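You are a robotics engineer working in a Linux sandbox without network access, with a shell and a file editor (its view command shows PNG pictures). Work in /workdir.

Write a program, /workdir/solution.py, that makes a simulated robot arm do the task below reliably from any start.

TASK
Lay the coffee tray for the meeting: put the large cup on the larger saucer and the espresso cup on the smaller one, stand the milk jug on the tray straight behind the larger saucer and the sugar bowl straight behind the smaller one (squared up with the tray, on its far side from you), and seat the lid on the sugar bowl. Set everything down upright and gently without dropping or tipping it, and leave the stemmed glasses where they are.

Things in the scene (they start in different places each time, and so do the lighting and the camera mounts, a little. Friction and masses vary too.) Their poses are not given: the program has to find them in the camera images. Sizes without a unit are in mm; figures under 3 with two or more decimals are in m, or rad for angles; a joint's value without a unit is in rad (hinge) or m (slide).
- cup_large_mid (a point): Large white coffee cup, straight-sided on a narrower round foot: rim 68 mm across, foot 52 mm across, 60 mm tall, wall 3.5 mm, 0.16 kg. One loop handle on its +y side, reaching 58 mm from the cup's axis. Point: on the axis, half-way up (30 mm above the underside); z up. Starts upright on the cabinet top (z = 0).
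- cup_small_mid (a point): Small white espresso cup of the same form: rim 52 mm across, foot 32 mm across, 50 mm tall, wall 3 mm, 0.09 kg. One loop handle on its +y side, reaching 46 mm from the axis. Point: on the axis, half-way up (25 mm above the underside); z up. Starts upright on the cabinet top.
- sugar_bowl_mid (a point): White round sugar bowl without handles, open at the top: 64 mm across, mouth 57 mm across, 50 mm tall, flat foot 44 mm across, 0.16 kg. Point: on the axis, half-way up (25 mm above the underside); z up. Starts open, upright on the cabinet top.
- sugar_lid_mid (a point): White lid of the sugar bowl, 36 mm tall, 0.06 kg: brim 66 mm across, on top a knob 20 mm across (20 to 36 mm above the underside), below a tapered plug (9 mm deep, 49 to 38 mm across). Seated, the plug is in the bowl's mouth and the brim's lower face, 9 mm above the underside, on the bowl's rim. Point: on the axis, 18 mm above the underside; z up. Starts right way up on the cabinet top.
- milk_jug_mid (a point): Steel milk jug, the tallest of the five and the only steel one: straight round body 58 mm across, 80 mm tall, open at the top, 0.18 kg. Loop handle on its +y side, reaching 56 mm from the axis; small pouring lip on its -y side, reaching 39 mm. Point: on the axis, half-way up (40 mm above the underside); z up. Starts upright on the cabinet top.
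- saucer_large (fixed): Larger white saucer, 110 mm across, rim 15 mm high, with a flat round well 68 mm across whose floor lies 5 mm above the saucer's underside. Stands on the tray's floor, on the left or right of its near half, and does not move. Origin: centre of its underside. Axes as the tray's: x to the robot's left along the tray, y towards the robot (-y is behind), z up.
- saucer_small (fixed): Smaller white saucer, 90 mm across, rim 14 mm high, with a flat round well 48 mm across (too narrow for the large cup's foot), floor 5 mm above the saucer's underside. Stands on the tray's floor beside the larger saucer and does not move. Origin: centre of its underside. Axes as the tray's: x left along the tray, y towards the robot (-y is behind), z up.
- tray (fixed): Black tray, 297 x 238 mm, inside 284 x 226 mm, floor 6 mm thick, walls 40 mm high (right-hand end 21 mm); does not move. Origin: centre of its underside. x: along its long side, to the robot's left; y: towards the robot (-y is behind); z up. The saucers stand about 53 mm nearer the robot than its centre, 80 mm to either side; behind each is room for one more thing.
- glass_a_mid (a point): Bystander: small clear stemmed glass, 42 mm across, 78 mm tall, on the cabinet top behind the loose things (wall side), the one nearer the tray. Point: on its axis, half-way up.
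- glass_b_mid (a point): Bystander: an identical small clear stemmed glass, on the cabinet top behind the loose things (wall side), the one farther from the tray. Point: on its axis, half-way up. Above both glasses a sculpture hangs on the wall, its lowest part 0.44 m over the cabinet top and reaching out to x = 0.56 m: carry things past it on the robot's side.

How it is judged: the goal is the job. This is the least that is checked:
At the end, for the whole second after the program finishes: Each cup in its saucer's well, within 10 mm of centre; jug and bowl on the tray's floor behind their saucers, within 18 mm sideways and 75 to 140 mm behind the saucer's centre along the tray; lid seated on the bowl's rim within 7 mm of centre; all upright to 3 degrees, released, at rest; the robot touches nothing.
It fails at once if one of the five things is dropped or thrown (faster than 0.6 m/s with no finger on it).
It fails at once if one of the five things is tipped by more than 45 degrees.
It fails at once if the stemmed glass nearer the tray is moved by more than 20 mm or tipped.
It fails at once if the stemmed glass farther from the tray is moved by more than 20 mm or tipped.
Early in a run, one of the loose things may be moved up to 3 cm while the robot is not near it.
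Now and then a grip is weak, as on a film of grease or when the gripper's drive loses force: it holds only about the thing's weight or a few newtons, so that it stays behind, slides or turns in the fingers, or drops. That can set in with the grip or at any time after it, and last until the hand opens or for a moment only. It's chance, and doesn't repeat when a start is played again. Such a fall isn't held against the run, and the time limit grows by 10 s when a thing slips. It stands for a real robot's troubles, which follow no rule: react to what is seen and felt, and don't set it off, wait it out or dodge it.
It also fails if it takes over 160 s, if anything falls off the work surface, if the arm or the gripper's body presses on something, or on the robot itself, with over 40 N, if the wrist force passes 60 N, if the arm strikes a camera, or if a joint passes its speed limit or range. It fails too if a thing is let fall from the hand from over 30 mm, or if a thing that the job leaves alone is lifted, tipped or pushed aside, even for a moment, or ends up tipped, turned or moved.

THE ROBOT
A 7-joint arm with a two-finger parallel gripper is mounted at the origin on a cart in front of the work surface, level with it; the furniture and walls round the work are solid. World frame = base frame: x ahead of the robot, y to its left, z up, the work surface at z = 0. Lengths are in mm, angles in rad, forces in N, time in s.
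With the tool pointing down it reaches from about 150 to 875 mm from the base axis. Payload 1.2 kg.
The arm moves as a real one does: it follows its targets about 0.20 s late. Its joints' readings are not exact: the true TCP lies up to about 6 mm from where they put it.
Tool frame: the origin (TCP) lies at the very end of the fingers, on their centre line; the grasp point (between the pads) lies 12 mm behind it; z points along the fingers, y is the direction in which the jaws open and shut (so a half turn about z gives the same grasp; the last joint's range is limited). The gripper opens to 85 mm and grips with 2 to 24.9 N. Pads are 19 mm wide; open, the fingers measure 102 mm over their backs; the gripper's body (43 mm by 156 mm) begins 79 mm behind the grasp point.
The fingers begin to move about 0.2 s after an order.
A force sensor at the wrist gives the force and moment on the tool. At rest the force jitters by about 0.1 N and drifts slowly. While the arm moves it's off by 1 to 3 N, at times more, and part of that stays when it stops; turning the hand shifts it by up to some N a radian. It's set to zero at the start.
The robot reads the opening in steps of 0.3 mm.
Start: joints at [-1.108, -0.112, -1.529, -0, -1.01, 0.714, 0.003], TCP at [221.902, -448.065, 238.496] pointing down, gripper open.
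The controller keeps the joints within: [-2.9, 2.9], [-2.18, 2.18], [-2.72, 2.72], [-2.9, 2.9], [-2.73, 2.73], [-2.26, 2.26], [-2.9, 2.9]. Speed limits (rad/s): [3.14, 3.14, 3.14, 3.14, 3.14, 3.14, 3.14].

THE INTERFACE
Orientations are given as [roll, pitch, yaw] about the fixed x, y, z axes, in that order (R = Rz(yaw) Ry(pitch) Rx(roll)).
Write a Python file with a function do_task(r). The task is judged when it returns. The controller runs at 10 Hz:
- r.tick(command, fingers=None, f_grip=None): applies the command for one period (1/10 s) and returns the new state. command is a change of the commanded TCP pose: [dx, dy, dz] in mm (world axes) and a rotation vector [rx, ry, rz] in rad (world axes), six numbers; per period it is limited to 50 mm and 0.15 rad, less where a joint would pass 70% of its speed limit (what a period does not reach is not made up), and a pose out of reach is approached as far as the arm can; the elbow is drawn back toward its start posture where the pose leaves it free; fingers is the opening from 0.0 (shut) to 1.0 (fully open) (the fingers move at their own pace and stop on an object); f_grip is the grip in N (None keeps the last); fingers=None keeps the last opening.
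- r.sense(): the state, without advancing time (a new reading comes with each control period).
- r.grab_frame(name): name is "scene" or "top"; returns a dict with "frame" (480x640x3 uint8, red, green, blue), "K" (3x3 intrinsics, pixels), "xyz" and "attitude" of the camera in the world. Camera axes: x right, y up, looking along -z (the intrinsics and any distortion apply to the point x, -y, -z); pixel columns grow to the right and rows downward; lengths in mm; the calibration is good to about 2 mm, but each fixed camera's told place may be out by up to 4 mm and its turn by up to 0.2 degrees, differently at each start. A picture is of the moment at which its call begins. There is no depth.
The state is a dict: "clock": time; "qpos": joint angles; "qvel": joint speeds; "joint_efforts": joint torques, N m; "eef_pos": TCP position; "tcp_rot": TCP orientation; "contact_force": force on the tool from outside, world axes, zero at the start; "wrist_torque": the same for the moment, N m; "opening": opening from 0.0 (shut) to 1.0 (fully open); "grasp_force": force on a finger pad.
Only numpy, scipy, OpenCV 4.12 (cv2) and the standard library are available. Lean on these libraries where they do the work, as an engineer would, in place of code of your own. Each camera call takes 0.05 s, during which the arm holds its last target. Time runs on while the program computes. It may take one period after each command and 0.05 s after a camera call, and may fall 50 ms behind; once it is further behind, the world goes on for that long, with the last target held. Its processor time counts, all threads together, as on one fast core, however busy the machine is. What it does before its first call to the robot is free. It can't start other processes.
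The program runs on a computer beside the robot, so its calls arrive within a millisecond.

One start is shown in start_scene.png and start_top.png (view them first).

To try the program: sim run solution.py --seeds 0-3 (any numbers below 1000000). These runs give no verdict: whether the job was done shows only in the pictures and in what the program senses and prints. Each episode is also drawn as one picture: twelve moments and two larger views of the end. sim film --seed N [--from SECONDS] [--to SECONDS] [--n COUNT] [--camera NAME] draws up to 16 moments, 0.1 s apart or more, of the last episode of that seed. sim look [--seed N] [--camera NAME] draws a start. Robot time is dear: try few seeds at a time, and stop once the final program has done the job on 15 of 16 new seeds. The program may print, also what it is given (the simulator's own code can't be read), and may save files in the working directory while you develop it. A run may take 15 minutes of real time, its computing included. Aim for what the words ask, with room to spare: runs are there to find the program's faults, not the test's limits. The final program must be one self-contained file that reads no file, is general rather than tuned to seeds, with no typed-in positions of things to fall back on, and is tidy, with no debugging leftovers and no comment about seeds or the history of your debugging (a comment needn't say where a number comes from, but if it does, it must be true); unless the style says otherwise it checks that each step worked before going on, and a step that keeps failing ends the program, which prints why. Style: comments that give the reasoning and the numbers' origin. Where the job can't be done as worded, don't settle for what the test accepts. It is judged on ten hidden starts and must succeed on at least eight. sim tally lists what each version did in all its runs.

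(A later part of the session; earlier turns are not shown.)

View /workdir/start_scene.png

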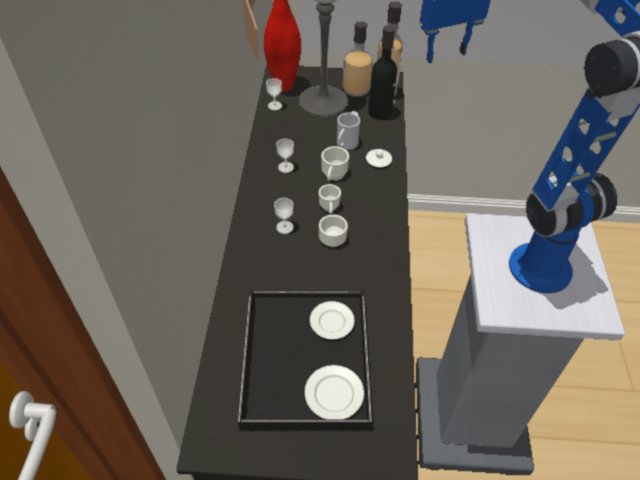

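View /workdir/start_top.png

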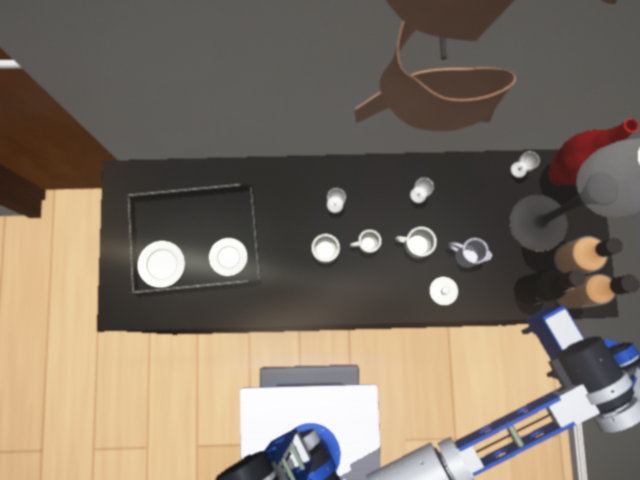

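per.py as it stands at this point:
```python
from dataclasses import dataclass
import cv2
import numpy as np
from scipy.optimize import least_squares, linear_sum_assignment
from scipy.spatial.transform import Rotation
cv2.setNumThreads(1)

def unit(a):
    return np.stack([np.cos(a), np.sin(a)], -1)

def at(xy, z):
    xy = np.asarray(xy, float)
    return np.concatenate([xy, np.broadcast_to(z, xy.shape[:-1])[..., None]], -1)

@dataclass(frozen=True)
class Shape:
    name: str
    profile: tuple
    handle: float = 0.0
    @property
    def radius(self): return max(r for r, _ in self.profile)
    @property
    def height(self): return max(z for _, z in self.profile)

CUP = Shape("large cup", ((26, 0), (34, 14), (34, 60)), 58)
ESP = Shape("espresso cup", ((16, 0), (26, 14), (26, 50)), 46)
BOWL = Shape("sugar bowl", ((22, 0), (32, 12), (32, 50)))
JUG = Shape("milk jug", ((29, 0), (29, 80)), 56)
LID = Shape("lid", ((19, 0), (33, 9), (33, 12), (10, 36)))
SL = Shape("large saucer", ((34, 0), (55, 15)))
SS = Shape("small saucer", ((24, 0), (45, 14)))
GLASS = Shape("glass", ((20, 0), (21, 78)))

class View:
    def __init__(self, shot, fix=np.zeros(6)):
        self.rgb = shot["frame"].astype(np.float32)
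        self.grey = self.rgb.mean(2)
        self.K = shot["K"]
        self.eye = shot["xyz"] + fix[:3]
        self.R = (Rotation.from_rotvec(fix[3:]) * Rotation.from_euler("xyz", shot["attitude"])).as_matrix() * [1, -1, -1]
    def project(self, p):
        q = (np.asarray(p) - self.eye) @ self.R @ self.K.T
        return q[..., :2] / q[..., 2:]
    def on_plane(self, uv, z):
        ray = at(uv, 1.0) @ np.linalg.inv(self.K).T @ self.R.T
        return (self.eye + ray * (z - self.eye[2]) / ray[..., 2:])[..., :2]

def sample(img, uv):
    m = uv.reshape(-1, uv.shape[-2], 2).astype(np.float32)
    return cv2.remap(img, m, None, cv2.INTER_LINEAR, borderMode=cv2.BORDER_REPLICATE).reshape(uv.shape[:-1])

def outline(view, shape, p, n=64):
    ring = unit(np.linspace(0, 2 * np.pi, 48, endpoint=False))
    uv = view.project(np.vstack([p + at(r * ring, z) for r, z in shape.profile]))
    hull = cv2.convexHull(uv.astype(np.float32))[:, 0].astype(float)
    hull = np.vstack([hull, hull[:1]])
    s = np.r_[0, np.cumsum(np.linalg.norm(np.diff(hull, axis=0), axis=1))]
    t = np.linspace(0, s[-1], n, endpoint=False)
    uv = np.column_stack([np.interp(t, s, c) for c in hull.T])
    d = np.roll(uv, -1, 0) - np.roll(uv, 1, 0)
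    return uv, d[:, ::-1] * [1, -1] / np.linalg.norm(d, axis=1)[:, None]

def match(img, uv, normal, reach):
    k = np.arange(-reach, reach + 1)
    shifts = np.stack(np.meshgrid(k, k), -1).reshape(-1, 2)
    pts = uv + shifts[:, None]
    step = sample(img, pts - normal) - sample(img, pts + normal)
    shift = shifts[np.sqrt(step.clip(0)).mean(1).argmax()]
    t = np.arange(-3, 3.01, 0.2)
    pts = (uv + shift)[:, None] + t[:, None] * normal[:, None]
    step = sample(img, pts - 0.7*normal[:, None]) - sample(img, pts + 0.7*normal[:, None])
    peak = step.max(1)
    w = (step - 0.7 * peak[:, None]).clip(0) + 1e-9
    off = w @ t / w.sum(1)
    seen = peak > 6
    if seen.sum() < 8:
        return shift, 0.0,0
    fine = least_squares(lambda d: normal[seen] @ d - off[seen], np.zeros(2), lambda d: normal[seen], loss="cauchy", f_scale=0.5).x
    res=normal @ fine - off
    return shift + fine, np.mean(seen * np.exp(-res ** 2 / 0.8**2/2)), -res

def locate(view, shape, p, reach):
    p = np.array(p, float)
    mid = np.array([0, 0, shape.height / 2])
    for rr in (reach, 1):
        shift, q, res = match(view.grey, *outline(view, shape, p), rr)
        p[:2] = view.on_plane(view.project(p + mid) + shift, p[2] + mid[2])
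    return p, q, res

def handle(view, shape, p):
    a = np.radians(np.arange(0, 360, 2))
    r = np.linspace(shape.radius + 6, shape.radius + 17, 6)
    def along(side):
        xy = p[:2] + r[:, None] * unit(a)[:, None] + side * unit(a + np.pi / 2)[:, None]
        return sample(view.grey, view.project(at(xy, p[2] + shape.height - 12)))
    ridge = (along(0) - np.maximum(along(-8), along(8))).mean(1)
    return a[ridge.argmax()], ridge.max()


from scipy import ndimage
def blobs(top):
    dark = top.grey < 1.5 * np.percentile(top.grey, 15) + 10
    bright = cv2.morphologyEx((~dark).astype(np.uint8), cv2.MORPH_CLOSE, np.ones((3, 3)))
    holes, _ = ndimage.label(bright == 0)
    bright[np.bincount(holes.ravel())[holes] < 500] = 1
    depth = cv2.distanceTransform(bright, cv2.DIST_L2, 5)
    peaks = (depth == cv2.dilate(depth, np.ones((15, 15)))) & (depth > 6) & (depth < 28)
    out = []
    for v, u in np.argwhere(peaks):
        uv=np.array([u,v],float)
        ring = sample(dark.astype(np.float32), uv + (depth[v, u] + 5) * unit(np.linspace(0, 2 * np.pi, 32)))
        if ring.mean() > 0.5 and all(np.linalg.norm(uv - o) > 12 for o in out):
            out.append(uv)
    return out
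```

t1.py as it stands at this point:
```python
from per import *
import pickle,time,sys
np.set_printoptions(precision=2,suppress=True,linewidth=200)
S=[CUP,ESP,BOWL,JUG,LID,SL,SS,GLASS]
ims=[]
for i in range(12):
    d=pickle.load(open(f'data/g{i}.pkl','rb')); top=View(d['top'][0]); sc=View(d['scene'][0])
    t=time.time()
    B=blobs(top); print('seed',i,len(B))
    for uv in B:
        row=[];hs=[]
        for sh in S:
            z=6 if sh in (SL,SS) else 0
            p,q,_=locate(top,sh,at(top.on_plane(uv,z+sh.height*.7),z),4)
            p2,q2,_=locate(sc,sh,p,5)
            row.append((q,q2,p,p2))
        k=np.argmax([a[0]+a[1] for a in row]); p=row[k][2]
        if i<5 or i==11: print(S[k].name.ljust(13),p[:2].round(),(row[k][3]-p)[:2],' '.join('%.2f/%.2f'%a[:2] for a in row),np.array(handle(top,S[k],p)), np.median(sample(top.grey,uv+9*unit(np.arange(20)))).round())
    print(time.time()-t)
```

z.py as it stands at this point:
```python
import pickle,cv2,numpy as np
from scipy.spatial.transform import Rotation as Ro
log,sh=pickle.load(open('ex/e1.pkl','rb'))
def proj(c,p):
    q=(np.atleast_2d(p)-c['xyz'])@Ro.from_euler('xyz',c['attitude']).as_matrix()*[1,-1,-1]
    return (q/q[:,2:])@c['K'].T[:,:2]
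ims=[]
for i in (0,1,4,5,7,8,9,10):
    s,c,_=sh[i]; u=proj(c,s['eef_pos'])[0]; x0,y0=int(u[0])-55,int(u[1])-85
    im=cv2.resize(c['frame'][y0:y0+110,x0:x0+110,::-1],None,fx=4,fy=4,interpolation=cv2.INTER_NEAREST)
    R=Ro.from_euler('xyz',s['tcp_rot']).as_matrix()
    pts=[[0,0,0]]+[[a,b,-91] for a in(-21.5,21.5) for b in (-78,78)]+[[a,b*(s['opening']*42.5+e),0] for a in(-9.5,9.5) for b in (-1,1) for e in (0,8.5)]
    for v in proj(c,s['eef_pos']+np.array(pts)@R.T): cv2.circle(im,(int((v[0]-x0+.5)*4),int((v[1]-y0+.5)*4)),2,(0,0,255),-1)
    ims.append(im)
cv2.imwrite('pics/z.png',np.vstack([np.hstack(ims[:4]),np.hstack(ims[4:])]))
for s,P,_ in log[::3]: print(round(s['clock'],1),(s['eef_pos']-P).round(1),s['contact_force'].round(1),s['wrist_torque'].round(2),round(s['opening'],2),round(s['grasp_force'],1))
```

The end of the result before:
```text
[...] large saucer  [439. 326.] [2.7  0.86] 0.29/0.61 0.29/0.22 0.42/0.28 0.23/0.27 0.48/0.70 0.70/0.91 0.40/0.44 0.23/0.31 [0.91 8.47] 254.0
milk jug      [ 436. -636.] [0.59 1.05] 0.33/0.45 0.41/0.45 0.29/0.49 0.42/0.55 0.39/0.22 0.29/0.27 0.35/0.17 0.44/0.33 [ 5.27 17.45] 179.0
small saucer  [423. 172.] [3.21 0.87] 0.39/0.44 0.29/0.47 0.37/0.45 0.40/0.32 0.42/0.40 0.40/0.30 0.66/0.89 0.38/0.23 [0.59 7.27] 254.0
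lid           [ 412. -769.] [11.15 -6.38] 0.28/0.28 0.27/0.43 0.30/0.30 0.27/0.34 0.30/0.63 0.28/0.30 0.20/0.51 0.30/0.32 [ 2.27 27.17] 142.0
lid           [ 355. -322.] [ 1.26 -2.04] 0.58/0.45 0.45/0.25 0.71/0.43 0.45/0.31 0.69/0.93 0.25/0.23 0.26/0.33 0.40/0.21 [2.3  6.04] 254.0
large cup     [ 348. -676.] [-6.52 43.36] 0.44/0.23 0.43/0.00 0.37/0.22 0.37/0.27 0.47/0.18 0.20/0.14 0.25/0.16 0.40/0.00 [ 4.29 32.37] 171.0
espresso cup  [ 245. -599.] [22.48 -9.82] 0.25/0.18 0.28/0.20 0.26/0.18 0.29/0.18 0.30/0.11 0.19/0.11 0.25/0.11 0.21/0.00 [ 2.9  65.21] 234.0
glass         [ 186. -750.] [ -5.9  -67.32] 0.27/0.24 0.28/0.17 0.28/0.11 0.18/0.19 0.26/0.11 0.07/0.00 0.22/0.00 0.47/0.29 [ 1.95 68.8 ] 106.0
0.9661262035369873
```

```bash
cd /workdir; python3 - <<'E'
s=open('per.py').read()
s=s.replace('''    handle: float = 0.0
''','''    handle: float = 0.0
    wall: float = 0.0
''').replace('60)), 58)','60)), 58, 3.5)').replace('50)), 46)','50)), 46, 3)').replace('(32, 50)))','(32, 50)), 0, 3.5)').replace('80)), 56)','80)), 56, 2.5)')
a=s.index('def outline'); b=s.index('def locate')
s=s[:a]+'''
def normals(loop):
    d = np.roll(loop, -1, 0) - np.roll(loop, 1, 0)
    n = d[:, ::-1] * [1, -1] / np.linalg.norm(d, axis=1)[:, None]
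    return n * np.sign(np.sum(n * (loop - loop.mean(0))))

def outline(view, shape, p, n=48):
    ring = unit(np.linspace(0, 2 * np.pi, n, endpoint=False))
    uv = view.project(np.vstack([p + at(r * ring, z) for r, z in shape.profile]))
    hull = cv2.convexHull(uv.astype(np.float32))[:, 0].astype(float)
    hull = np.vstack([hull, hull[:1]])
    s = np.r_[0, np.cumsum(np.linalg.norm(np.diff(hull, axis=0), axis=1))]
    t = np.linspace(0, s[-1], n, endpoint=False)
    uv = np.column_stack([np.interp(t, s, c) for c in hull.T])
    out = normals(uv)
    if not shape.wall:
        return uv, out
    rim = view.project(p + at((shape.radius - shape.wall / 2) * ring, shape.height))
    across = normals(rim)
    clear = np.linalg.norm(uv[:, None] - rim, axis=2).min(1) > 3
    return (np.vstack([uv[clear], rim + 0.9*across, rim - 0.9*across]), np.vstack([out[clear], across, -across]))

def match(img, uv, normal, reach):
    k = np.arange(-reach, reach + 1)
    shifts = np.stack(np.meshgrid(k, k), -1).reshape(-1, 2)
    pts = uv + shifts[:, None]
    step = sample(img, pts - 0.8*normal) - sample(img, pts + 0.8*normal)
    shift = shifts[np.sqrt(step.clip(0)).mean(1).argmax()]
    t = np.arange(-2.4, 2.41, 0.2)
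    pts = (uv + shift)[:, None] + t[:, None] * normal[:, None]
    step = sample(img, pts - 0.7*normal[:, None]) - sample(img, pts + 0.7*normal[:, None])
    peak = step.max(1)
    w = (step - 0.7 * peak[:, None]).clip(0) + 1e-9
    off = w @ t / w.sum(1)
    seen = peak > 6
    if seen.sum() < 8:
        return shift, 0.0,0
    A=np.column_stack([normal,np.ones(len(uv))])
    J=np.vstack([A[seen],[0,0,2]]); y=np.r_[off[seen],0]
    fine = least_squares(lambda d: J @ d - y, np.zeros(3), lambda d: J, loss="cauchy", f_scale=0.5).x
    fine[2]=np.clip(fine[2],-.3,.7)
    res=A @ fine - off
    return shift + fine[:2], np.mean(seen * np.exp(-res ** 2 / 0.8**2/2)), (off-normal@fine[:2])*seen

'''+s[b:]
open('per.py','w').write(s)
E
cat > t1.py <<'E'
from per import *
import pickle,time,sys
np.set_printoptions(precision=2,suppress=True,linewidth=200)
S=[CUP,ESP,BOWL,JUG,LID,SL,SS,GLASS]
rows=[]
for i in range(12):
    d=pickle.load(open(f'data/g{i}.pkl','rb')); top=View(d['top'][0]); sc=View(d['scene'][0])
    B=blobs(top); T=[]
    for uv in B:
        row=[]
        for sh in S:
            z=6 if sh in (SL,SS) else 0
            p,q,_=locate(top,sh,at(top.on_plane(uv,z+sh.height*.7),z),4)
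            p2,q2,_=locate(sc,sh,p,6)
            row.append((q,q2,p,p2))
        T.append(row)
    Q=np.array([[a[0]+a[1] for a in row] for row in T])
    rr,cc=linear_sum_assignment(-Q.T)
    F=[T[c][r] for r,c in zip(rr,cc)][:7]
    def res(x):
        v=View.__new__(View); v.K=sc.K; v.eye=sc.eye+x[:3]; v.R=Rotation.from_rotvec(x[3:]).as_matrix()@sc.R
        return np.r_[np.concatenate([v.on_plane(sc.project(f[3]+[0,0,s.height*.7]),f[3][2]+s.height*.7)-f[2][:2] for f,s in zip(F,S)]),x/[4,4,4,.003,.003,.003]*.5]
    o=least_squares(res,np.zeros(6),x_scale=[1,1,1,.001,.001,.001])
    print(i,'margin',np.array([Q[c,r]-np.delete(Q[:,r],c).max() for r,c in zip(rr,cc)][:7]),'q',' '.join('%.2f/%.2f'%f[:2] for f in F),'\n   res',o.fun[:14].round(1), [round(handle(top,s,f[2])[1]) for f,s in zip(F[:5],S)])
    if i in(1,3,4,7):
      for v,j in ((top,2),(sc,3)):
        ims=[]
        for f,s in zip(F,S):
            c=v.project(f[j]+[0,0,s.height/2]).astype(int)-30
            im=cv2.resize(v.rgb[c[1]:c[1]+60,c[0]:c[0]+60,::-1].astype(np.uint8),None,fx=4,fy=4,interpolation=cv2.INTER_CUBIC)
            for u in outline(v,s,f[j])[0]: im[tuple(((u-c+.5)*4).astype(int).clip(0,239)[::-1])]=(0,0,255)
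            ims.append(im)
        rows.append(np.hstack(ims))
cv2.imwrite('pics/z.png',np.vstack(rows))
E
python3 t1.py
```

View /workdir/pics/z.png

```text
0 margin [0.61 0.61 0.27 0.59 0.38 1.12 1.07] q 0.72/0.84 0.77/0.77 0.65/0.82 0.66/0.83 0.99/0.95 0.99/0.99 0.99/0.99 
   res [ 0.3 -0.   0.3 -0.1  0.1  0.1 -0.2  0.1 -0.1 -0.1 -0.2 -0.  -0.2 -0. ] [165, 153, 8, 100, 8]
1 margin [0.66 0.68 0.4  0.24 0.11 1.2  1.09] q 0.74/0.90 0.75/0.86 0.72/0.84 0.68/0.84 1.00/0.94 1.00/0.99 1.00/0.99 
   res [ 0.5 -0.1  0.3  0.1  0.2  0.2 -0.4  0.5 -0.4 -0.5 -0.1 -0.2 -0.1 -0.1] [144, 155, 9, 24, 6]
2 margin [0.58 0.59 0.29 0.66 0.23 1.09 1.06] q 0.75/0.72 0.82/0.70 0.76/0.77 0.75/0.73 0.99/0.95 0.99/1.00 0.99/1.00 
   res [ 0.1  0.7  0.1  0.   0.2  0.1 -0.4 -0.2 -0.1 -0.5 -0.1 -0.   0.  -0.1] [186, 167, 12, 56, 5]
3 margin [0.62 0.75 0.31 0.28 0.36 1.18 1.12] q 0.71/0.89 0.71/0.87 0.67/0.82 0.58/0.82 0.99/0.95 1.00/0.99 1.00/0.99 
   res [-0.3  0.1  0.3 -0.2 -0.1  0.1  0.   0.1  0.1 -0.2 -0.1  0.   0.1  0.1] [115, 121, 5, 100, 7]
4 margin [0.71 0.57 0.38 0.26 0.18 1.24 1.1 ] q 0.80/0.87 0.67/0.79 0.66/0.87 0.59/0.85 0.99/0.96 0.99/0.99 1.00/0.99 
   res [ 0.2 -0.1 -0.   0.   0.1 -0.   0.   0.4 -0.  -0.3 -0.2 -0.1 -0.1  0.2] [160, 163, 8, 74, 4]
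5 margin [0.56 0.68 0.4  0.24 0.36 1.15 1.43] q 0.69/0.85 0.68/0.90 0.67/0.91 0.63/0.79 1.00/0.93 0.99/0.99 1.00/0.99 
   res [ 0.3  0.1  0.1 -0.   0.  -0.1  0.   0.1 -0.2 -0.1 -0.2  0.  -0.   0. ] [127, 152, 8, 97, 6]
6 margin [0.61 0.54 0.37 0.24 0.09 1.42 1.1 ] q 0.73/0.88 0.69/0.83 0.67/0.87 0.63/0.83 1.00/0.94 0.99/0.98 1.00/0.99 
   res [ 0.2 -0.1  0.1  0.2 -0.1 -0.  -0.2  0.3 -0.2 -0.3  0.  -0.   0.1 -0.1] [145, 142, 8, 42, 4]
7 margin [0.63 0.66 0.41 0.6  0.38 1.17 1.46] q 0.72/0.84 0.70/0.87 0.74/0.86 0.67/0.84 1.00/0.94 0.99/1.00 1.00/0.99 
   res [ 0.2  0.1  0.1 -0.1  0.  -0.1 -0.1  0.5 -0.2 -0.4 -0.   0.1  0.1 -0.1] [174, 144, 4, 129, 7]
8 margin [0.55 0.6  0.29 0.4  0.29 1.12 1.17] q 0.71/0.85 0.73/0.79 0.63/0.83 0.66/0.86 1.00/0.94 0.99/0.98 1.00/0.99 
   res [ 0.2 -0.  -0.   0.2  0.2 -0.2 -0.2  0.2 -0.1 -0.2 -0.1 -0.2  0.1  0.2] [108, 156, 8, 123, 6]
9 margin [0.69 0.65 0.48 0.34 0.32 1.35 1.33] q 0.73/0.91 0.72/0.88 0.67/0.94 0.67/0.86 0.98/0.95 0.99/0.99 1.00/0.99 
   res [ 0.3  0.2  0.2 -0.   0.3 -0.4 -0.2  0.4 -0.2 -0.1 -0.2  0.  -0.1 -0. ] [124, 140, 10, 78, 6]
10 margin [0.63 0.62 0.27 0.73 0.25 1.08 1.08] q 0.70/0.89 0.75/0.83 0.67/0.80 0.72/0.85 1.00/0.94 0.99/0.97 1.00/0.99 
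   res [ 0.3 -0.3  0.2 -0.1  0.2  0.1 -0.2  0.3 -0.1 -0.  -0.4  0.1 -0.1  0. ] [114, 137, 5, 124, 5]
11 margin [0.58 0.73 0.37 0.3  0.26 1.26 1.09] q 0.76/0.76 0.91/0.70 0.78/0.74 0.78/0.62 0.99/0.94 0.99/0.97 1.00/1.00 
   res [-0.  -0.  -0.1  0.1  0.3  0.  -0.2  0.5 -0.1 -0.6  0.   0.1  0.1  0. ] [140, 163, 5, 101, 6]
```

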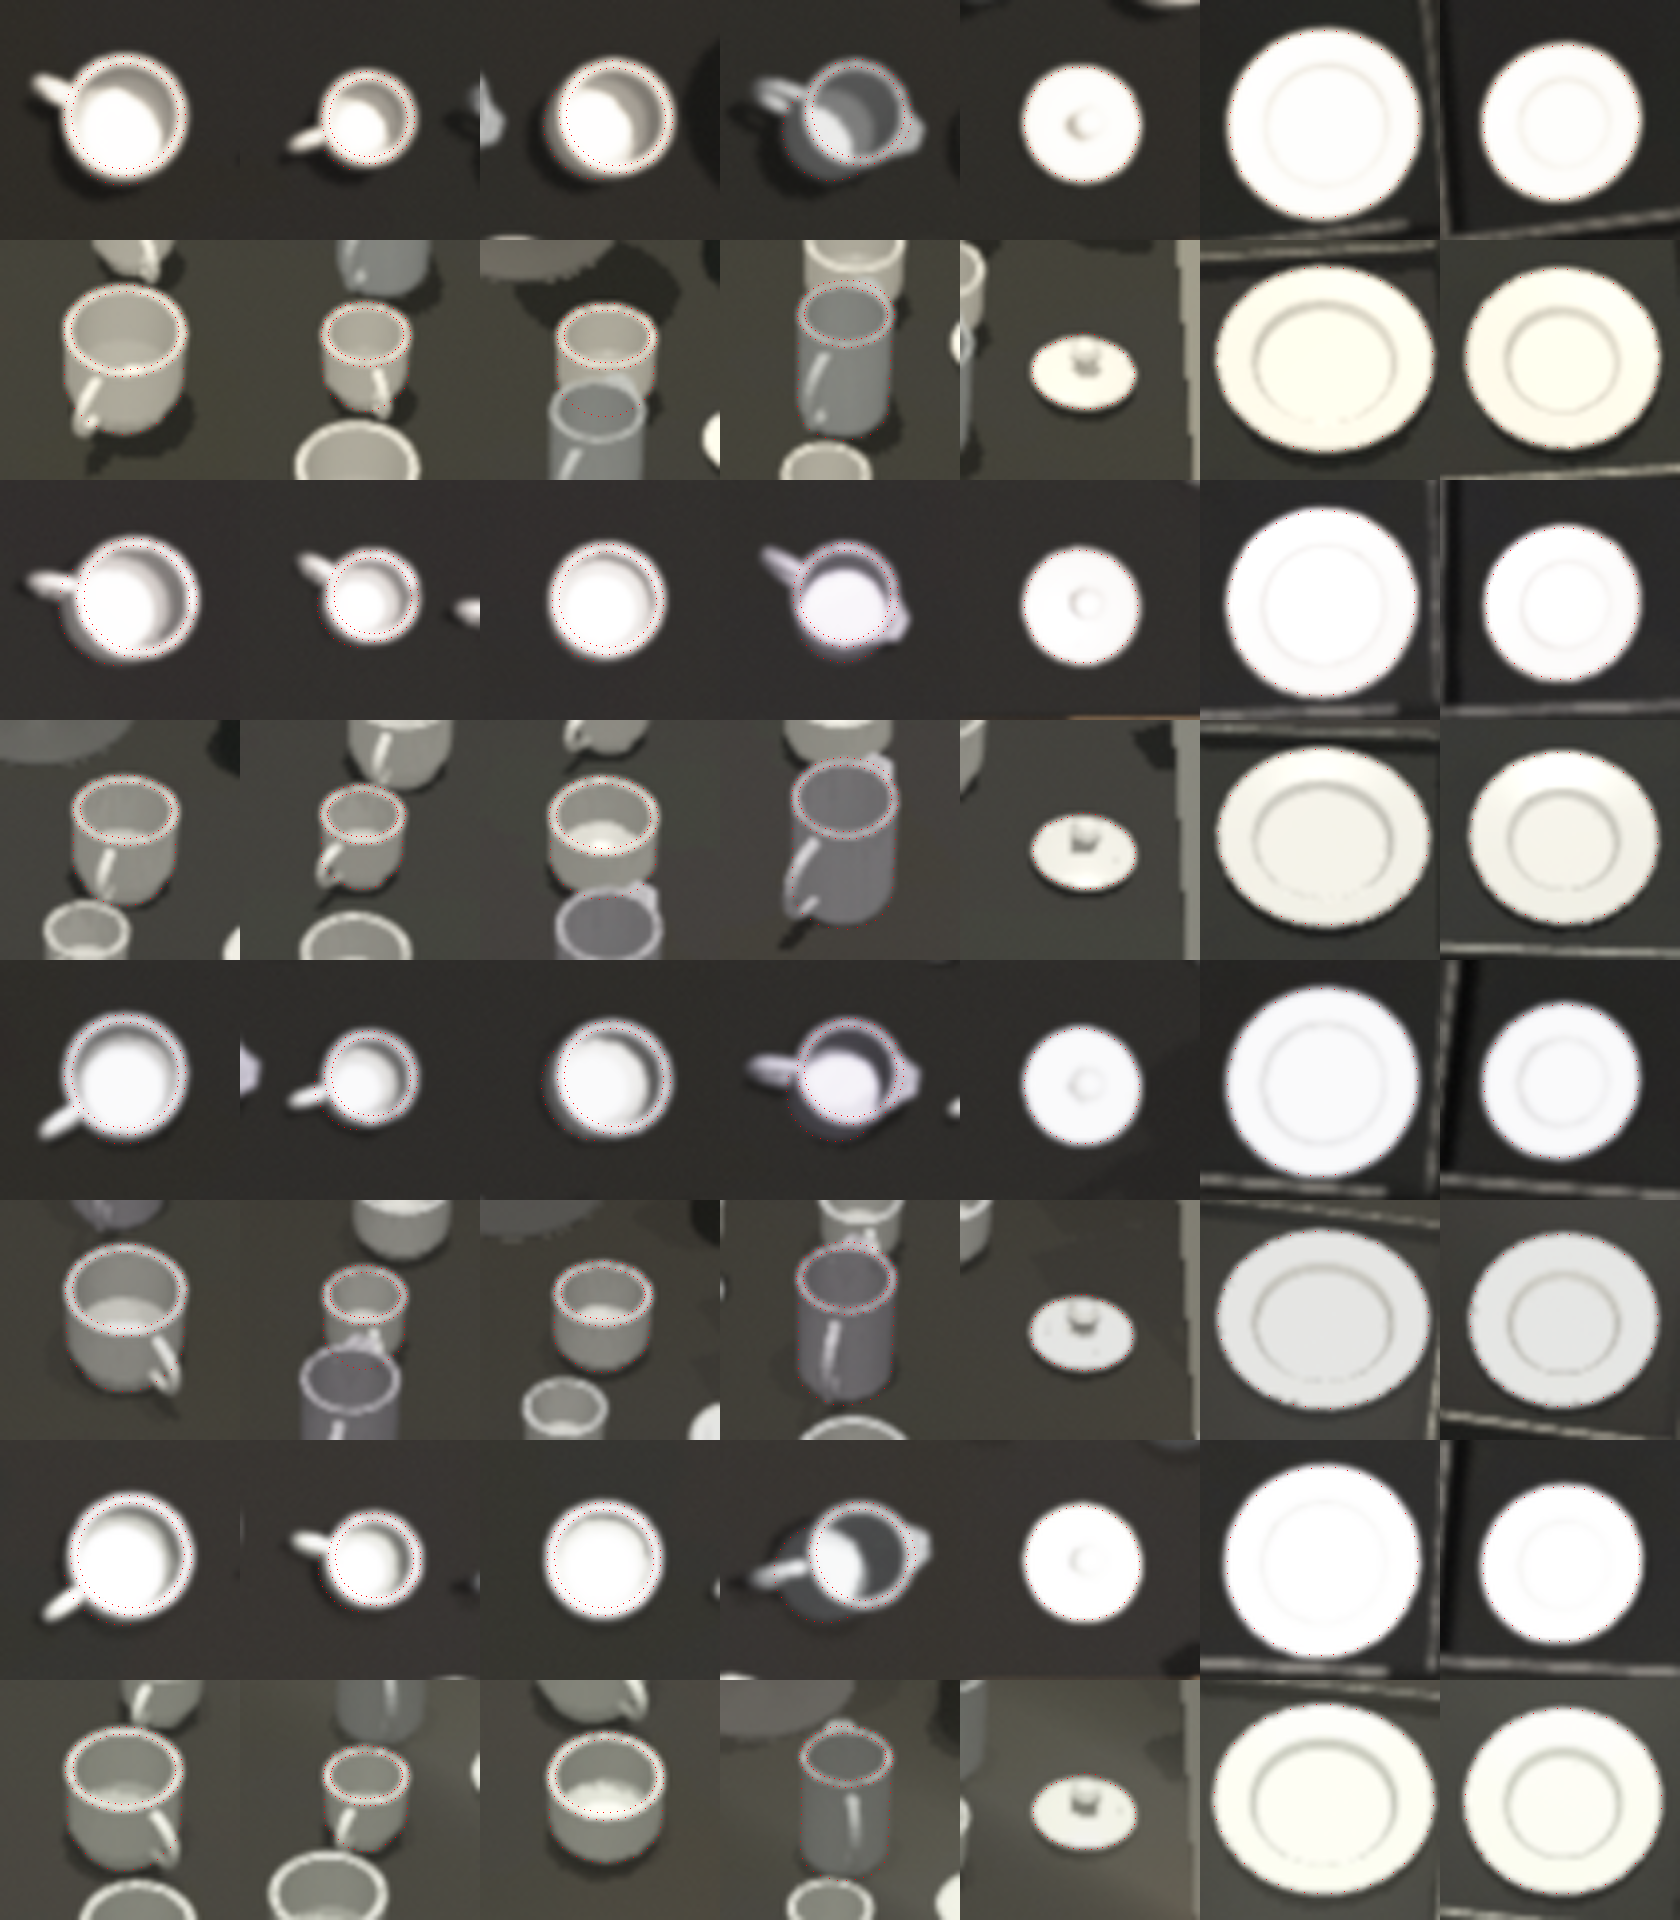

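```bash
cd /workdir; cat > t2.py <<'E'
from per import *
import pickle
np.set_printoptions(precision=2,suppress=True,linewidth=200)
log,sh=pickle.load(open('ex/e1.pkl','rb'))
def edges(view,p,R,W=21.5,L=76,z0=95,z1=162):
    eye=(view.eye-p)@R; f=np.sign(eye[0]); g=np.sign(eye[1]) if abs(eye[1])>L else 0
    segs=[]
    segs.append(([f*W,-65,-z1],[f*W,65,-z1],[0,0,-1]))
    segs.append(([f*W,-30,-z0],[f*W,30,-z0],[0,0,1]))
    for e in(-1,1):
        x=-f*W if e==g else f*W
        segs.append(([x,e*L,-z0-8],[x,e*L,-z1+8],[0,e,0] if e!=g else [-f,0,0]))
    U=[];N=[]
    for a,b,n in segs:
        P=np.linspace(a,b,16); uv=view.project(p+P@R.T); d=uv[-1]-uv[0]; m=np.array([d[1],-d[0]])/np.linalg.norm(d)
        m*=np.sign(m@(view.project(p+(P[0]+n)@R.T)-uv[0])); U.append(uv);N.append(np.tile(m,(16,1)))
    return np.vstack(U),np.vstack(N)
if __name__=='__main__':
  ims=[]
  for s,c,_ in sh:
    v=View(c); blue=v.rgb[...,2]-v.rgb[...,0]; R=Rotation.from_euler('xyz',s['tcp_rot']).as_matrix(); p=s['eef_pos']+[0,0,2]
    uv,n=edges(v,p,R); d,q,res=match(blue,uv,n,8)
    m=p+[0,0,128]
    e=v.on_plane(v.project(m)+d,m[2])-m[:2]
    print(p.round(),round(s['tcp_rot'][2],2),e,round(q,2),np.median(res.reshape(4,16),1))
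    c0=(v.project(p)-[55,95]).astype(int).clip(0)
    im=cv2.resize(v.rgb[c0[1]:c0[1]+110,c0[0]:c0[0]+110,::-1].astype(np.uint8),None,fx=4,fy=4,interpolation=cv2.INTER_CUBIC)
    a=np.linspace(0,np.pi,9)
    tips=np.array([[9.5*np.cos(t),b*(s['opening']*42.5+6),-9.5+9.5*np.sin(t)] for t in a for b in(-1,1)])
    for u in np.vstack([uv+d,v.project(p+at(e,0)+tips@R.T)]): cv2.circle(im,tuple(((u-c0+.5)*4).astype(int)),1,(0,0,255),-1)
    ims.append(im)
  cv2.imwrite('pics/z.png',np.vstack([np.hstack(ims[k*4:k*4+4]) for k in range(3)]))
E
python3 t2.py
```

View /workdir/pics/z.png

```text
[ 280. -252.  204.] 1.57 [ -7.84 -11.11] 0.87 [1.   1.42 0.53 0.26]
[ 449. -202.  124.] 1.57 [ -6.25 -10.37] 0.87 [1.13 1.1  1.06 0.94]
[ 450. -332.  124.] 2.17 [ -6.88 -11.78] 0.91 [1.08 1.08 0.68 0.71]
[370. -52. 104.] 1.57 [-5.25 -6.71] 0.92 [1.08 1.12 0.6  0.71]
[370. -52.  24.] 1.57 [-4.86 -6.49] 0.87 [1.14 1.31 0.51 0.52]
[370. -52.  24.] 1.57 [-4.96 -7.5 ] 0.87 [1.24 1.24 0.57 0.56]
[370. -52. 114.] 1.57 [-5.24 -6.9 ] 0.94 [1.03 1.03 0.52 0.54]
[430. 298. 114.] 1.57 [-3.18 -5.92] 0.68 [1.33 1.17 1.5  1.5 ]
[539. 298. 114.] 2.17 [-1.76 -5.97] 0.86 [1.1  1.16 0.96 1.04]
[540. 148. 114.] 2.97 [ -2.48 -11.25] 0.9 [0.71 0.92 0.19 0.34]
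[300.  -2. 154.] 2.07 [-5.36 -8.55] 0.8 [ 1.11  1.09  0.43 -0.38]
[ 230. -202.  204.] 2.07 [ -9.05 -13.16] 0.76 [0.33 1.65 0.07 0.07]
```

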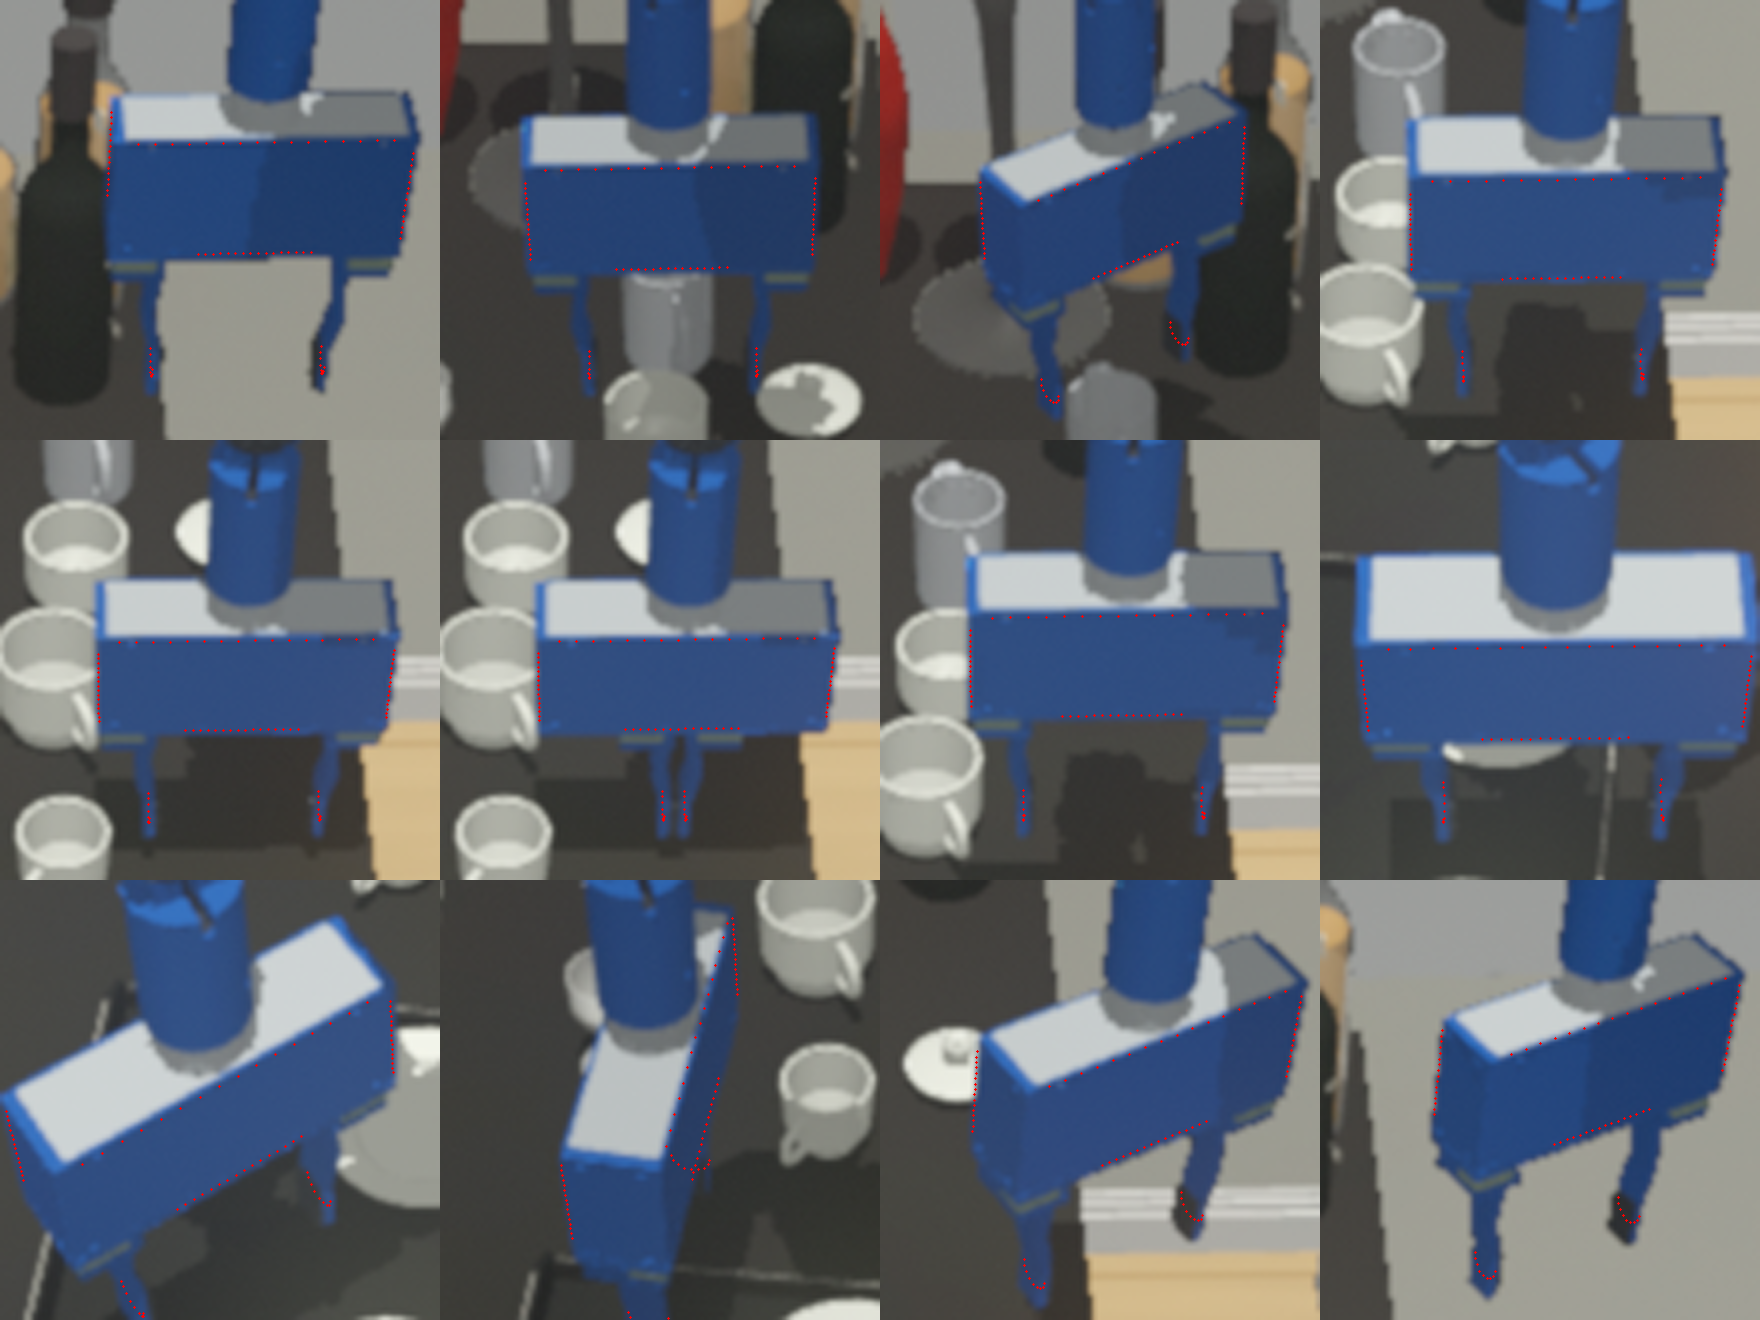

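```bash
cd /workdir; cat > t3.py <<'E'
from t2 import *
for z0,z1 in((100,174),(103,177),(106,180)):
  print(z0,z1)
  for s,c,_ in sh:
    v=View(c); blue=v.rgb[...,2]-v.rgb[...,0]; R=Rotation.from_euler('xyz',s['tcp_rot']).as_matrix(); p=s['eef_pos']+[0,0,2]
    e=np.zeros(2)
    for rr in(8,1):
        pp=p+at(e,0); uv,n=edges(v,pp,R,21.5,78,z0,z1); d,q,res=match(blue,uv,n,rr)
        m=pp+[0,0,138]; e=e+v.on_plane(v.project(m)+d,m[2])-m[:2]
    f=np.sign(((v.eye-p)@R)[0]); ws=[]
    for b in(-1,1):
        w=np.arange(-5,25,.25); P=np.array([[f*x,b*(s['opening']*42.5+5.5),0] for x in w]); pr=sample(blue,v.project(p+at(e,0)+P@R.T))
        ws.append(w[np.argmax(pr<(pr[:8].mean()+pr[-8:].mean())/2)])
    print(p.round(),round(s['tcp_rot'][2],2),e,round(q,2),np.median(res.reshape(4,16),1),ws)
E
python3 t3.py
cat > t4.py <<'E'
from per import *
import pickle
np.set_printoptions(precision=1,suppress=True,linewidth=200)
def hd(views,shape,ps):
    a = np.radians(np.arange(0, 360, 2)); tot=[]
    phi=np.radians(np.linspace(30,100,8))
    r=shape.radius+(shape.handle-3-shape.radius)*np.sin(phi) if shape.handle else shape.radius+21*np.sin(phi)
    z=shape.height*(.55+.28*np.cos(phi))
    for view,p in zip(views,ps):
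        def along(side):
            xy = p[:2] + r[:, None] * unit(a)[:, None] + side * unit(a + np.pi / 2)[:, None]
            return sample(view.grey, view.project(at(xy, p[2] + z)))
        tot.append((along(0) - np.maximum(along(-8), along(8))).clip(0).mean(1))
    return [(np.degrees(a[t.argmax()]).round(),t.max().round()) for t in tot+[sum(tot)]]
S=[CUP,ESP,BOWL,JUG,LID,SL,SS]
for i in range(12):
    d=pickle.load(open(f'data/g{i}.pkl','rb')); top=View(d['top'][0]); sc=View(d['scene'][0])
    T=[]
    for uv in blobs(top):
        row=[]
        for sh in S:
            z=6 if sh in (SL,SS) else 0
            p,q,_=locate(top,sh,at(top.on_plane(uv,z+sh.height*.7),z),4)
            p2,q2,_=locate(sc,sh,p,6)
            row.append((q,q2,p,p2))
        T.append(row)
    Q=np.array([[a[0]+a[1] for a in row] for row in T])
    rr,cc=linear_sum_assignment(-Q.T)
    F=[T[c][r] for r,c in zip(rr,cc)]
    print(i,*[np.array(hd((top,sc),S[k],F[k][2:])).ravel() for k in (0,1,3)])
    a,b=F[5][2][:2],F[6][2][:2]; dd=(a-b)*np.sign((a-b)[1]); y0=np.arctan2(dd[1],dd[0])-np.pi/2; c0=(a+b)/2+53*unit(y0)
    t=np.linspace(-1,1,24); o=np.ones(24)
    P=np.vstack([np.c_[116*o,130*t,40*o],np.c_[-116*o,130*t,40*o],np.c_[100*t,145.25*o,40*o],np.c_[100*t,-145.25*o,21*o]])
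    ridge=top.grey-cv2.medianBlur(top.grey,5); ridge=cv2.GaussianBlur(ridge.clip(0,40),(0,0),.8)
    k=np.arange(-14,14.1,1); sft=np.stack(np.meshgrid(k,k),-1).reshape(-1,2); best=[]
    for y in y0+np.radians(np.arange(-6,6.1,.5)):
        W=P@Rotation.from_euler('z',y).as_matrix().T
        sc_=sample(ridge,top.project(W+at(c0+sft,0)[:,None])).mean(1); best.append((sc_.max(),np.degrees(y-y0),*sft[sc_.argmax()]))
    print('   tray',np.array(max(best)),np.median(np.array(best)[:,0]).round(1),np.degrees(y0).round(1),c0,np.linalg.norm(a-b).round())
E
python3 t4.py
```

```text
100 174
[ 280. -252.  204.] 1.57 [-5.82  2.21] 0.87 [-0.51 -0.21 -0.77 -0.92] [np.float64(5.5), np.float64(7.0)]
[ 449. -202.  124.] 1.57 [-6.2   0.77] 0.97 [-0.23 -0.3  -0.17 -0.2 ] [np.float64(6.25), np.float64(8.0)]
[ 450. -332.  124.] 2.17 [-6.87  1.05] 0.96 [-0.23 -0.19 -0.21 -0.19] [np.float64(11.25), np.float64(8.25)]
[370. -52. 104.] 1.57 [-4.6   1.53] 0.86 [ 0.31  0.11 -0.71 -0.62] [np.float64(8.25), np.float64(6.5)]
[370. -52.  24.] 1.57 [-4.07  1.5 ] 0.87 [ 0.1   0.22 -0.68 -0.6 ] [np.float64(8.5), np.float64(7.75)]
[370. -52.  24.] 1.57 [-4.12  1.14] 0.92 [-0.03 -0.06 -0.59 -0.6 ] [np.float64(8.75), np.float64(8.75)]
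[370. -52. 114.] 1.57 [-4.49  1.27] 0.89 [ 0.22  0.05 -0.68 -0.62] [np.float64(9.0), np.float64(7.5)]
[430. 298. 114.] 1.57 [-3.04 -1.02] 0.96 [0.29 0.27 0.   0.01] [np.float64(10.75), np.float64(10.5)]
[539. 298. 114.] 2.17 [-2.73 -1.68] 0.88 [ 0.23  0.53 -0.3  -0.22] [np.float64(12.5), np.float64(10.0)]
[540. 148. 114.] 2.97 [-3.41 -3.98] 0.92 [ 0.29  0.44 -0.06 -0.  ] [np.float64(1.5), np.float64(9.0)]
[300.  -2. 154.] 2.07 [-3.93  0.7 ] 0.85 [-0.23 -0.2  -0.64 -1.34] [np.float64(18.5), np.float64(9.5)]
[ 230. -202.  204.] 2.07 [-5.92  1.78] 0.8 [-0.51 -0.3  -0.97 -0.93] [np.float64(8.25), np.float64(7.0)]
103 177
[ 280. -252.  204.] 1.57 [-5.08  6.66] 0.81 [-0.59 -0.26 -0.91 -1.09] [np.float64(0.5), np.float64(2.5)]
[ 449. -202.  124.] 1.57 [-6.19  4.63] 0.96 [-0.3  -0.34 -0.3  -0.34] [np.float64(2.5), np.float64(3.75)]
[ 450. -332.  124.] 2.17 [-6.86  5.37] 0.96 [-0.29 -0.25 -0.34 -0.32] [np.float64(7.0), np.float64(5.25)]
[370. -52. 104.] 1.57 [-4.37  4.73] 0.83 [ 0.25  0.05 -0.91 -0.74] [np.float64(5.0), np.float64(3.5)]
[370. -52.  24.] 1.57 [-3.83  4.26] 0.84 [ 0.01  0.23 -0.79 -0.71] [np.float64(6.0), np.float64(5.0)]
[370. -52.  24.] 1.57 [-3.86  4.03] 0.89 [-0.09 -0.09 -0.72 -0.72] [np.float64(6.0), np.float64(6.0)]
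[370. -52. 114.] 1.57 [-4.19  4.54] 0.86 [ 0.17 -0.01 -0.82 -0.77] [np.float64(5.75), np.float64(4.25)]
[430. 298. 114.] 1.57 [-2.98  0.9 ] 0.94 [ 0.24  0.23 -0.18 -0.17] [np.float64(8.75), np.float64(8.75)]
[539. 298. 114.] 2.17 [-3.04  0.05] 0.85 [ 0.09  0.59 -0.48 -0.38] [np.float64(11.25), np.float64(8.75)]
[540. 148. 114.] 2.97 [-3.69 -1.94] 0.91 [ 0.26  0.45 -0.15 -0.07] [np.float64(1.0), np.float64(8.75)]
[300.  -2. 154.] 2.07 [-3.32  3.9 ] 0.81 [-0.3  -0.26 -0.77 -1.5 ] [np.float64(15.25), np.float64(7.25)]
[ 230. -202.  204.] 2.07 [-5.03  5.91] 0.73 [-0.6  -0.32 -1.12 -1.08] [np.float64(6.0), np.float64(5.0)]
106 180
[ 280. -252.  204.] 1.57 [-4.35 11.09] 0.74 [-0.68 -0.3  -1.06 -1.27] [np.float64(-1.75), np.float64(-1.0)]
[ 449. -202.  124.] 1.57 [-6.18  8.49] 0.95 [-0.35 -0.39 -0.44 -0.49] [np.float64(-0.25), np.float64(0.25)]
[ 450. -332.  124.] 2.17 [-6.84  9.67] 0.96 [-0.34 -0.3  -0.46 -0.43] [np.float64(4.0), np.float64(-5.0)]
[370. -52. 104.] 1.57 [-4.91  7.92] 0.77 [ 0.2   0.01 -1.48 -0.47] [np.float64(1.75), np.float64(0.5)]
[370. -52.  24.] 1.57 [-4.65  7.5 ] 0.78 [ 0.07  0.07 -1.46 -0.31] [np.float64(2.25), np.float64(1.5)]
[370. -52.  24.] 1.57 [-3.62  6.92] 0.86 [-0.13 -0.14 -0.86 -0.84] [np.float64(3.0), np.float64(3.25)]
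[370. -52. 114.] 1.57 [-3.9   7.79] 0.82 [ 0.12 -0.06 -0.97 -0.9 ] [np.float64(2.5), np.float64(1.25)]
[430. 298. 114.] 1.57 [-2.91  2.8 ] 0.92 [ 0.17  0.22 -0.36 -0.35] [np.float64(6.75), np.float64(6.75)]
[539. 298. 114.] 2.17 [-3.29  1.6 ] 0.8 [-0.15  0.74 -0.62 -0.54] [np.float64(10.0), np.float64(7.25)]
[540. 148. 114.] 2.97 [-3.97  0.14] 0.9 [ 0.22  0.46 -0.24 -0.14] [np.float64(0.25), np.float64(8.25)]
[300.  -2. 154.] 2.07 [-2.7   7.12] 0.77 [-0.35 -0.31 -0.91 -1.68] [np.float64(11.75), np.float64(5.0)]
[ 230. -202.  204.] 2.07 [-4.18  9.87] 0.66 [-0.73 -0.32 -1.27 -1.23] [np.float64(-4.75), np.float64(2.75)]
0 [114. 147. 114.  33. 114. 179.] [ 56. 138.  58.  39.  56. 176.] [102. 104. 104.  30. 102. 129.]
   tray [13.7  0.   2.  -1. ] 7.4 -6.8 [521.4 230.5] 162.0
1 [ 64. 123.  68.  43.  64. 156.] [106. 131. 106.  60. 106. 191.] [68. 19. 64. 23. 66. 40.]
   tray [13.2 -1.  -2.  -1. ] 6.7 7.0 [512.4 281.7] 158.0
2 [122. 166. 124.  30. 122. 193.] [ 78. 152.  80.  97.  80. 246.] [ 62.  93.  60.  42.  62. 133.]
   tray [14.6  0.   1.   0. ] 7.7 -5.5 [502.2 232.2] 162.0
3 [ 76.  95.  76.  36.  76. 131.] [ 54. 101.  56.  53.  56. 154.] [ 56.  90.  56.  40.  56. 130.]
   tray [13.5 -1.  -2.   0. ] 7.0 2.0 [491.2 223.8] 156.0
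4 [122. 134. 124.  37. 122. 169.] [104. 134. 112.  22. 104. 154.] [ 78.  66.  80.  39.  80. 105.]
   tray [15.2  0.5  0.  -1. ] 7.7 -6.3 [533.6 246.6] 158.0
5 [ 82. 107.  82.  30.  82. 136.] [ 94. 126.  94.  57.  94. 183.] [116.  61. 118.  43. 116. 103.]
   tray [17.5  1.5  1.   4. ] 9.1 -4.4 [527.5 261.9] 160.0
6 [ 58. 124.  60.  32.  58. 154.] [ 98. 118.  98.  43.  98. 161.] [64. 58. 64. 32. 64. 90.]
   tray [12.9 -1.  -1.  -3. ] 7.1 -0.5 [516.3 236.2] 162.0
7 [124. 144. 124.  51. 124. 195.] [ 70. 125.  72.  58.  70. 178.] [100.  78. 240.  33. 100. 105.]
   tray [16.5 -1.   1.  -1. ] 8.6 -2.8 [519.8 275. ] 157.0
8 [ 72. 104.  76.  43.  72. 134.] [118. 145. 118.  66. 118. 211.] [100.  83.  98.  35. 100. 113.]
   tray [14.  0.  0.  0.] 7.1 3.7 [503.  278.2] 165.0
9 [ 64. 114.  68.  39.  64. 141.] [ 70. 112.  74.  53.  72. 162.] [ 80.  46. 240.  21.  80.  63.]
   tray [11.  2.  1.  2.] 5.7 -6.6 [538.  224.5] 161.0
10 [ 76.  93.  78.  51.  78. 139.] [ 74. 123.  76.  84.  74. 196.] [118.  75. 120.  38. 120. 112.]
   tray [12.7 -1.   1.   0. ] 6.7 4.7 [537.7 231.4] 164.0
11 [102. 138. 100.  42. 102. 176.] [122. 145. 120.  62. 122. 189.] [114. 110. 116.  32. 114. 138.]
   tray [13.2 -0.5  2.  -1. ] 6.6 -5.8 [484.7 244.6] 155.0
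```

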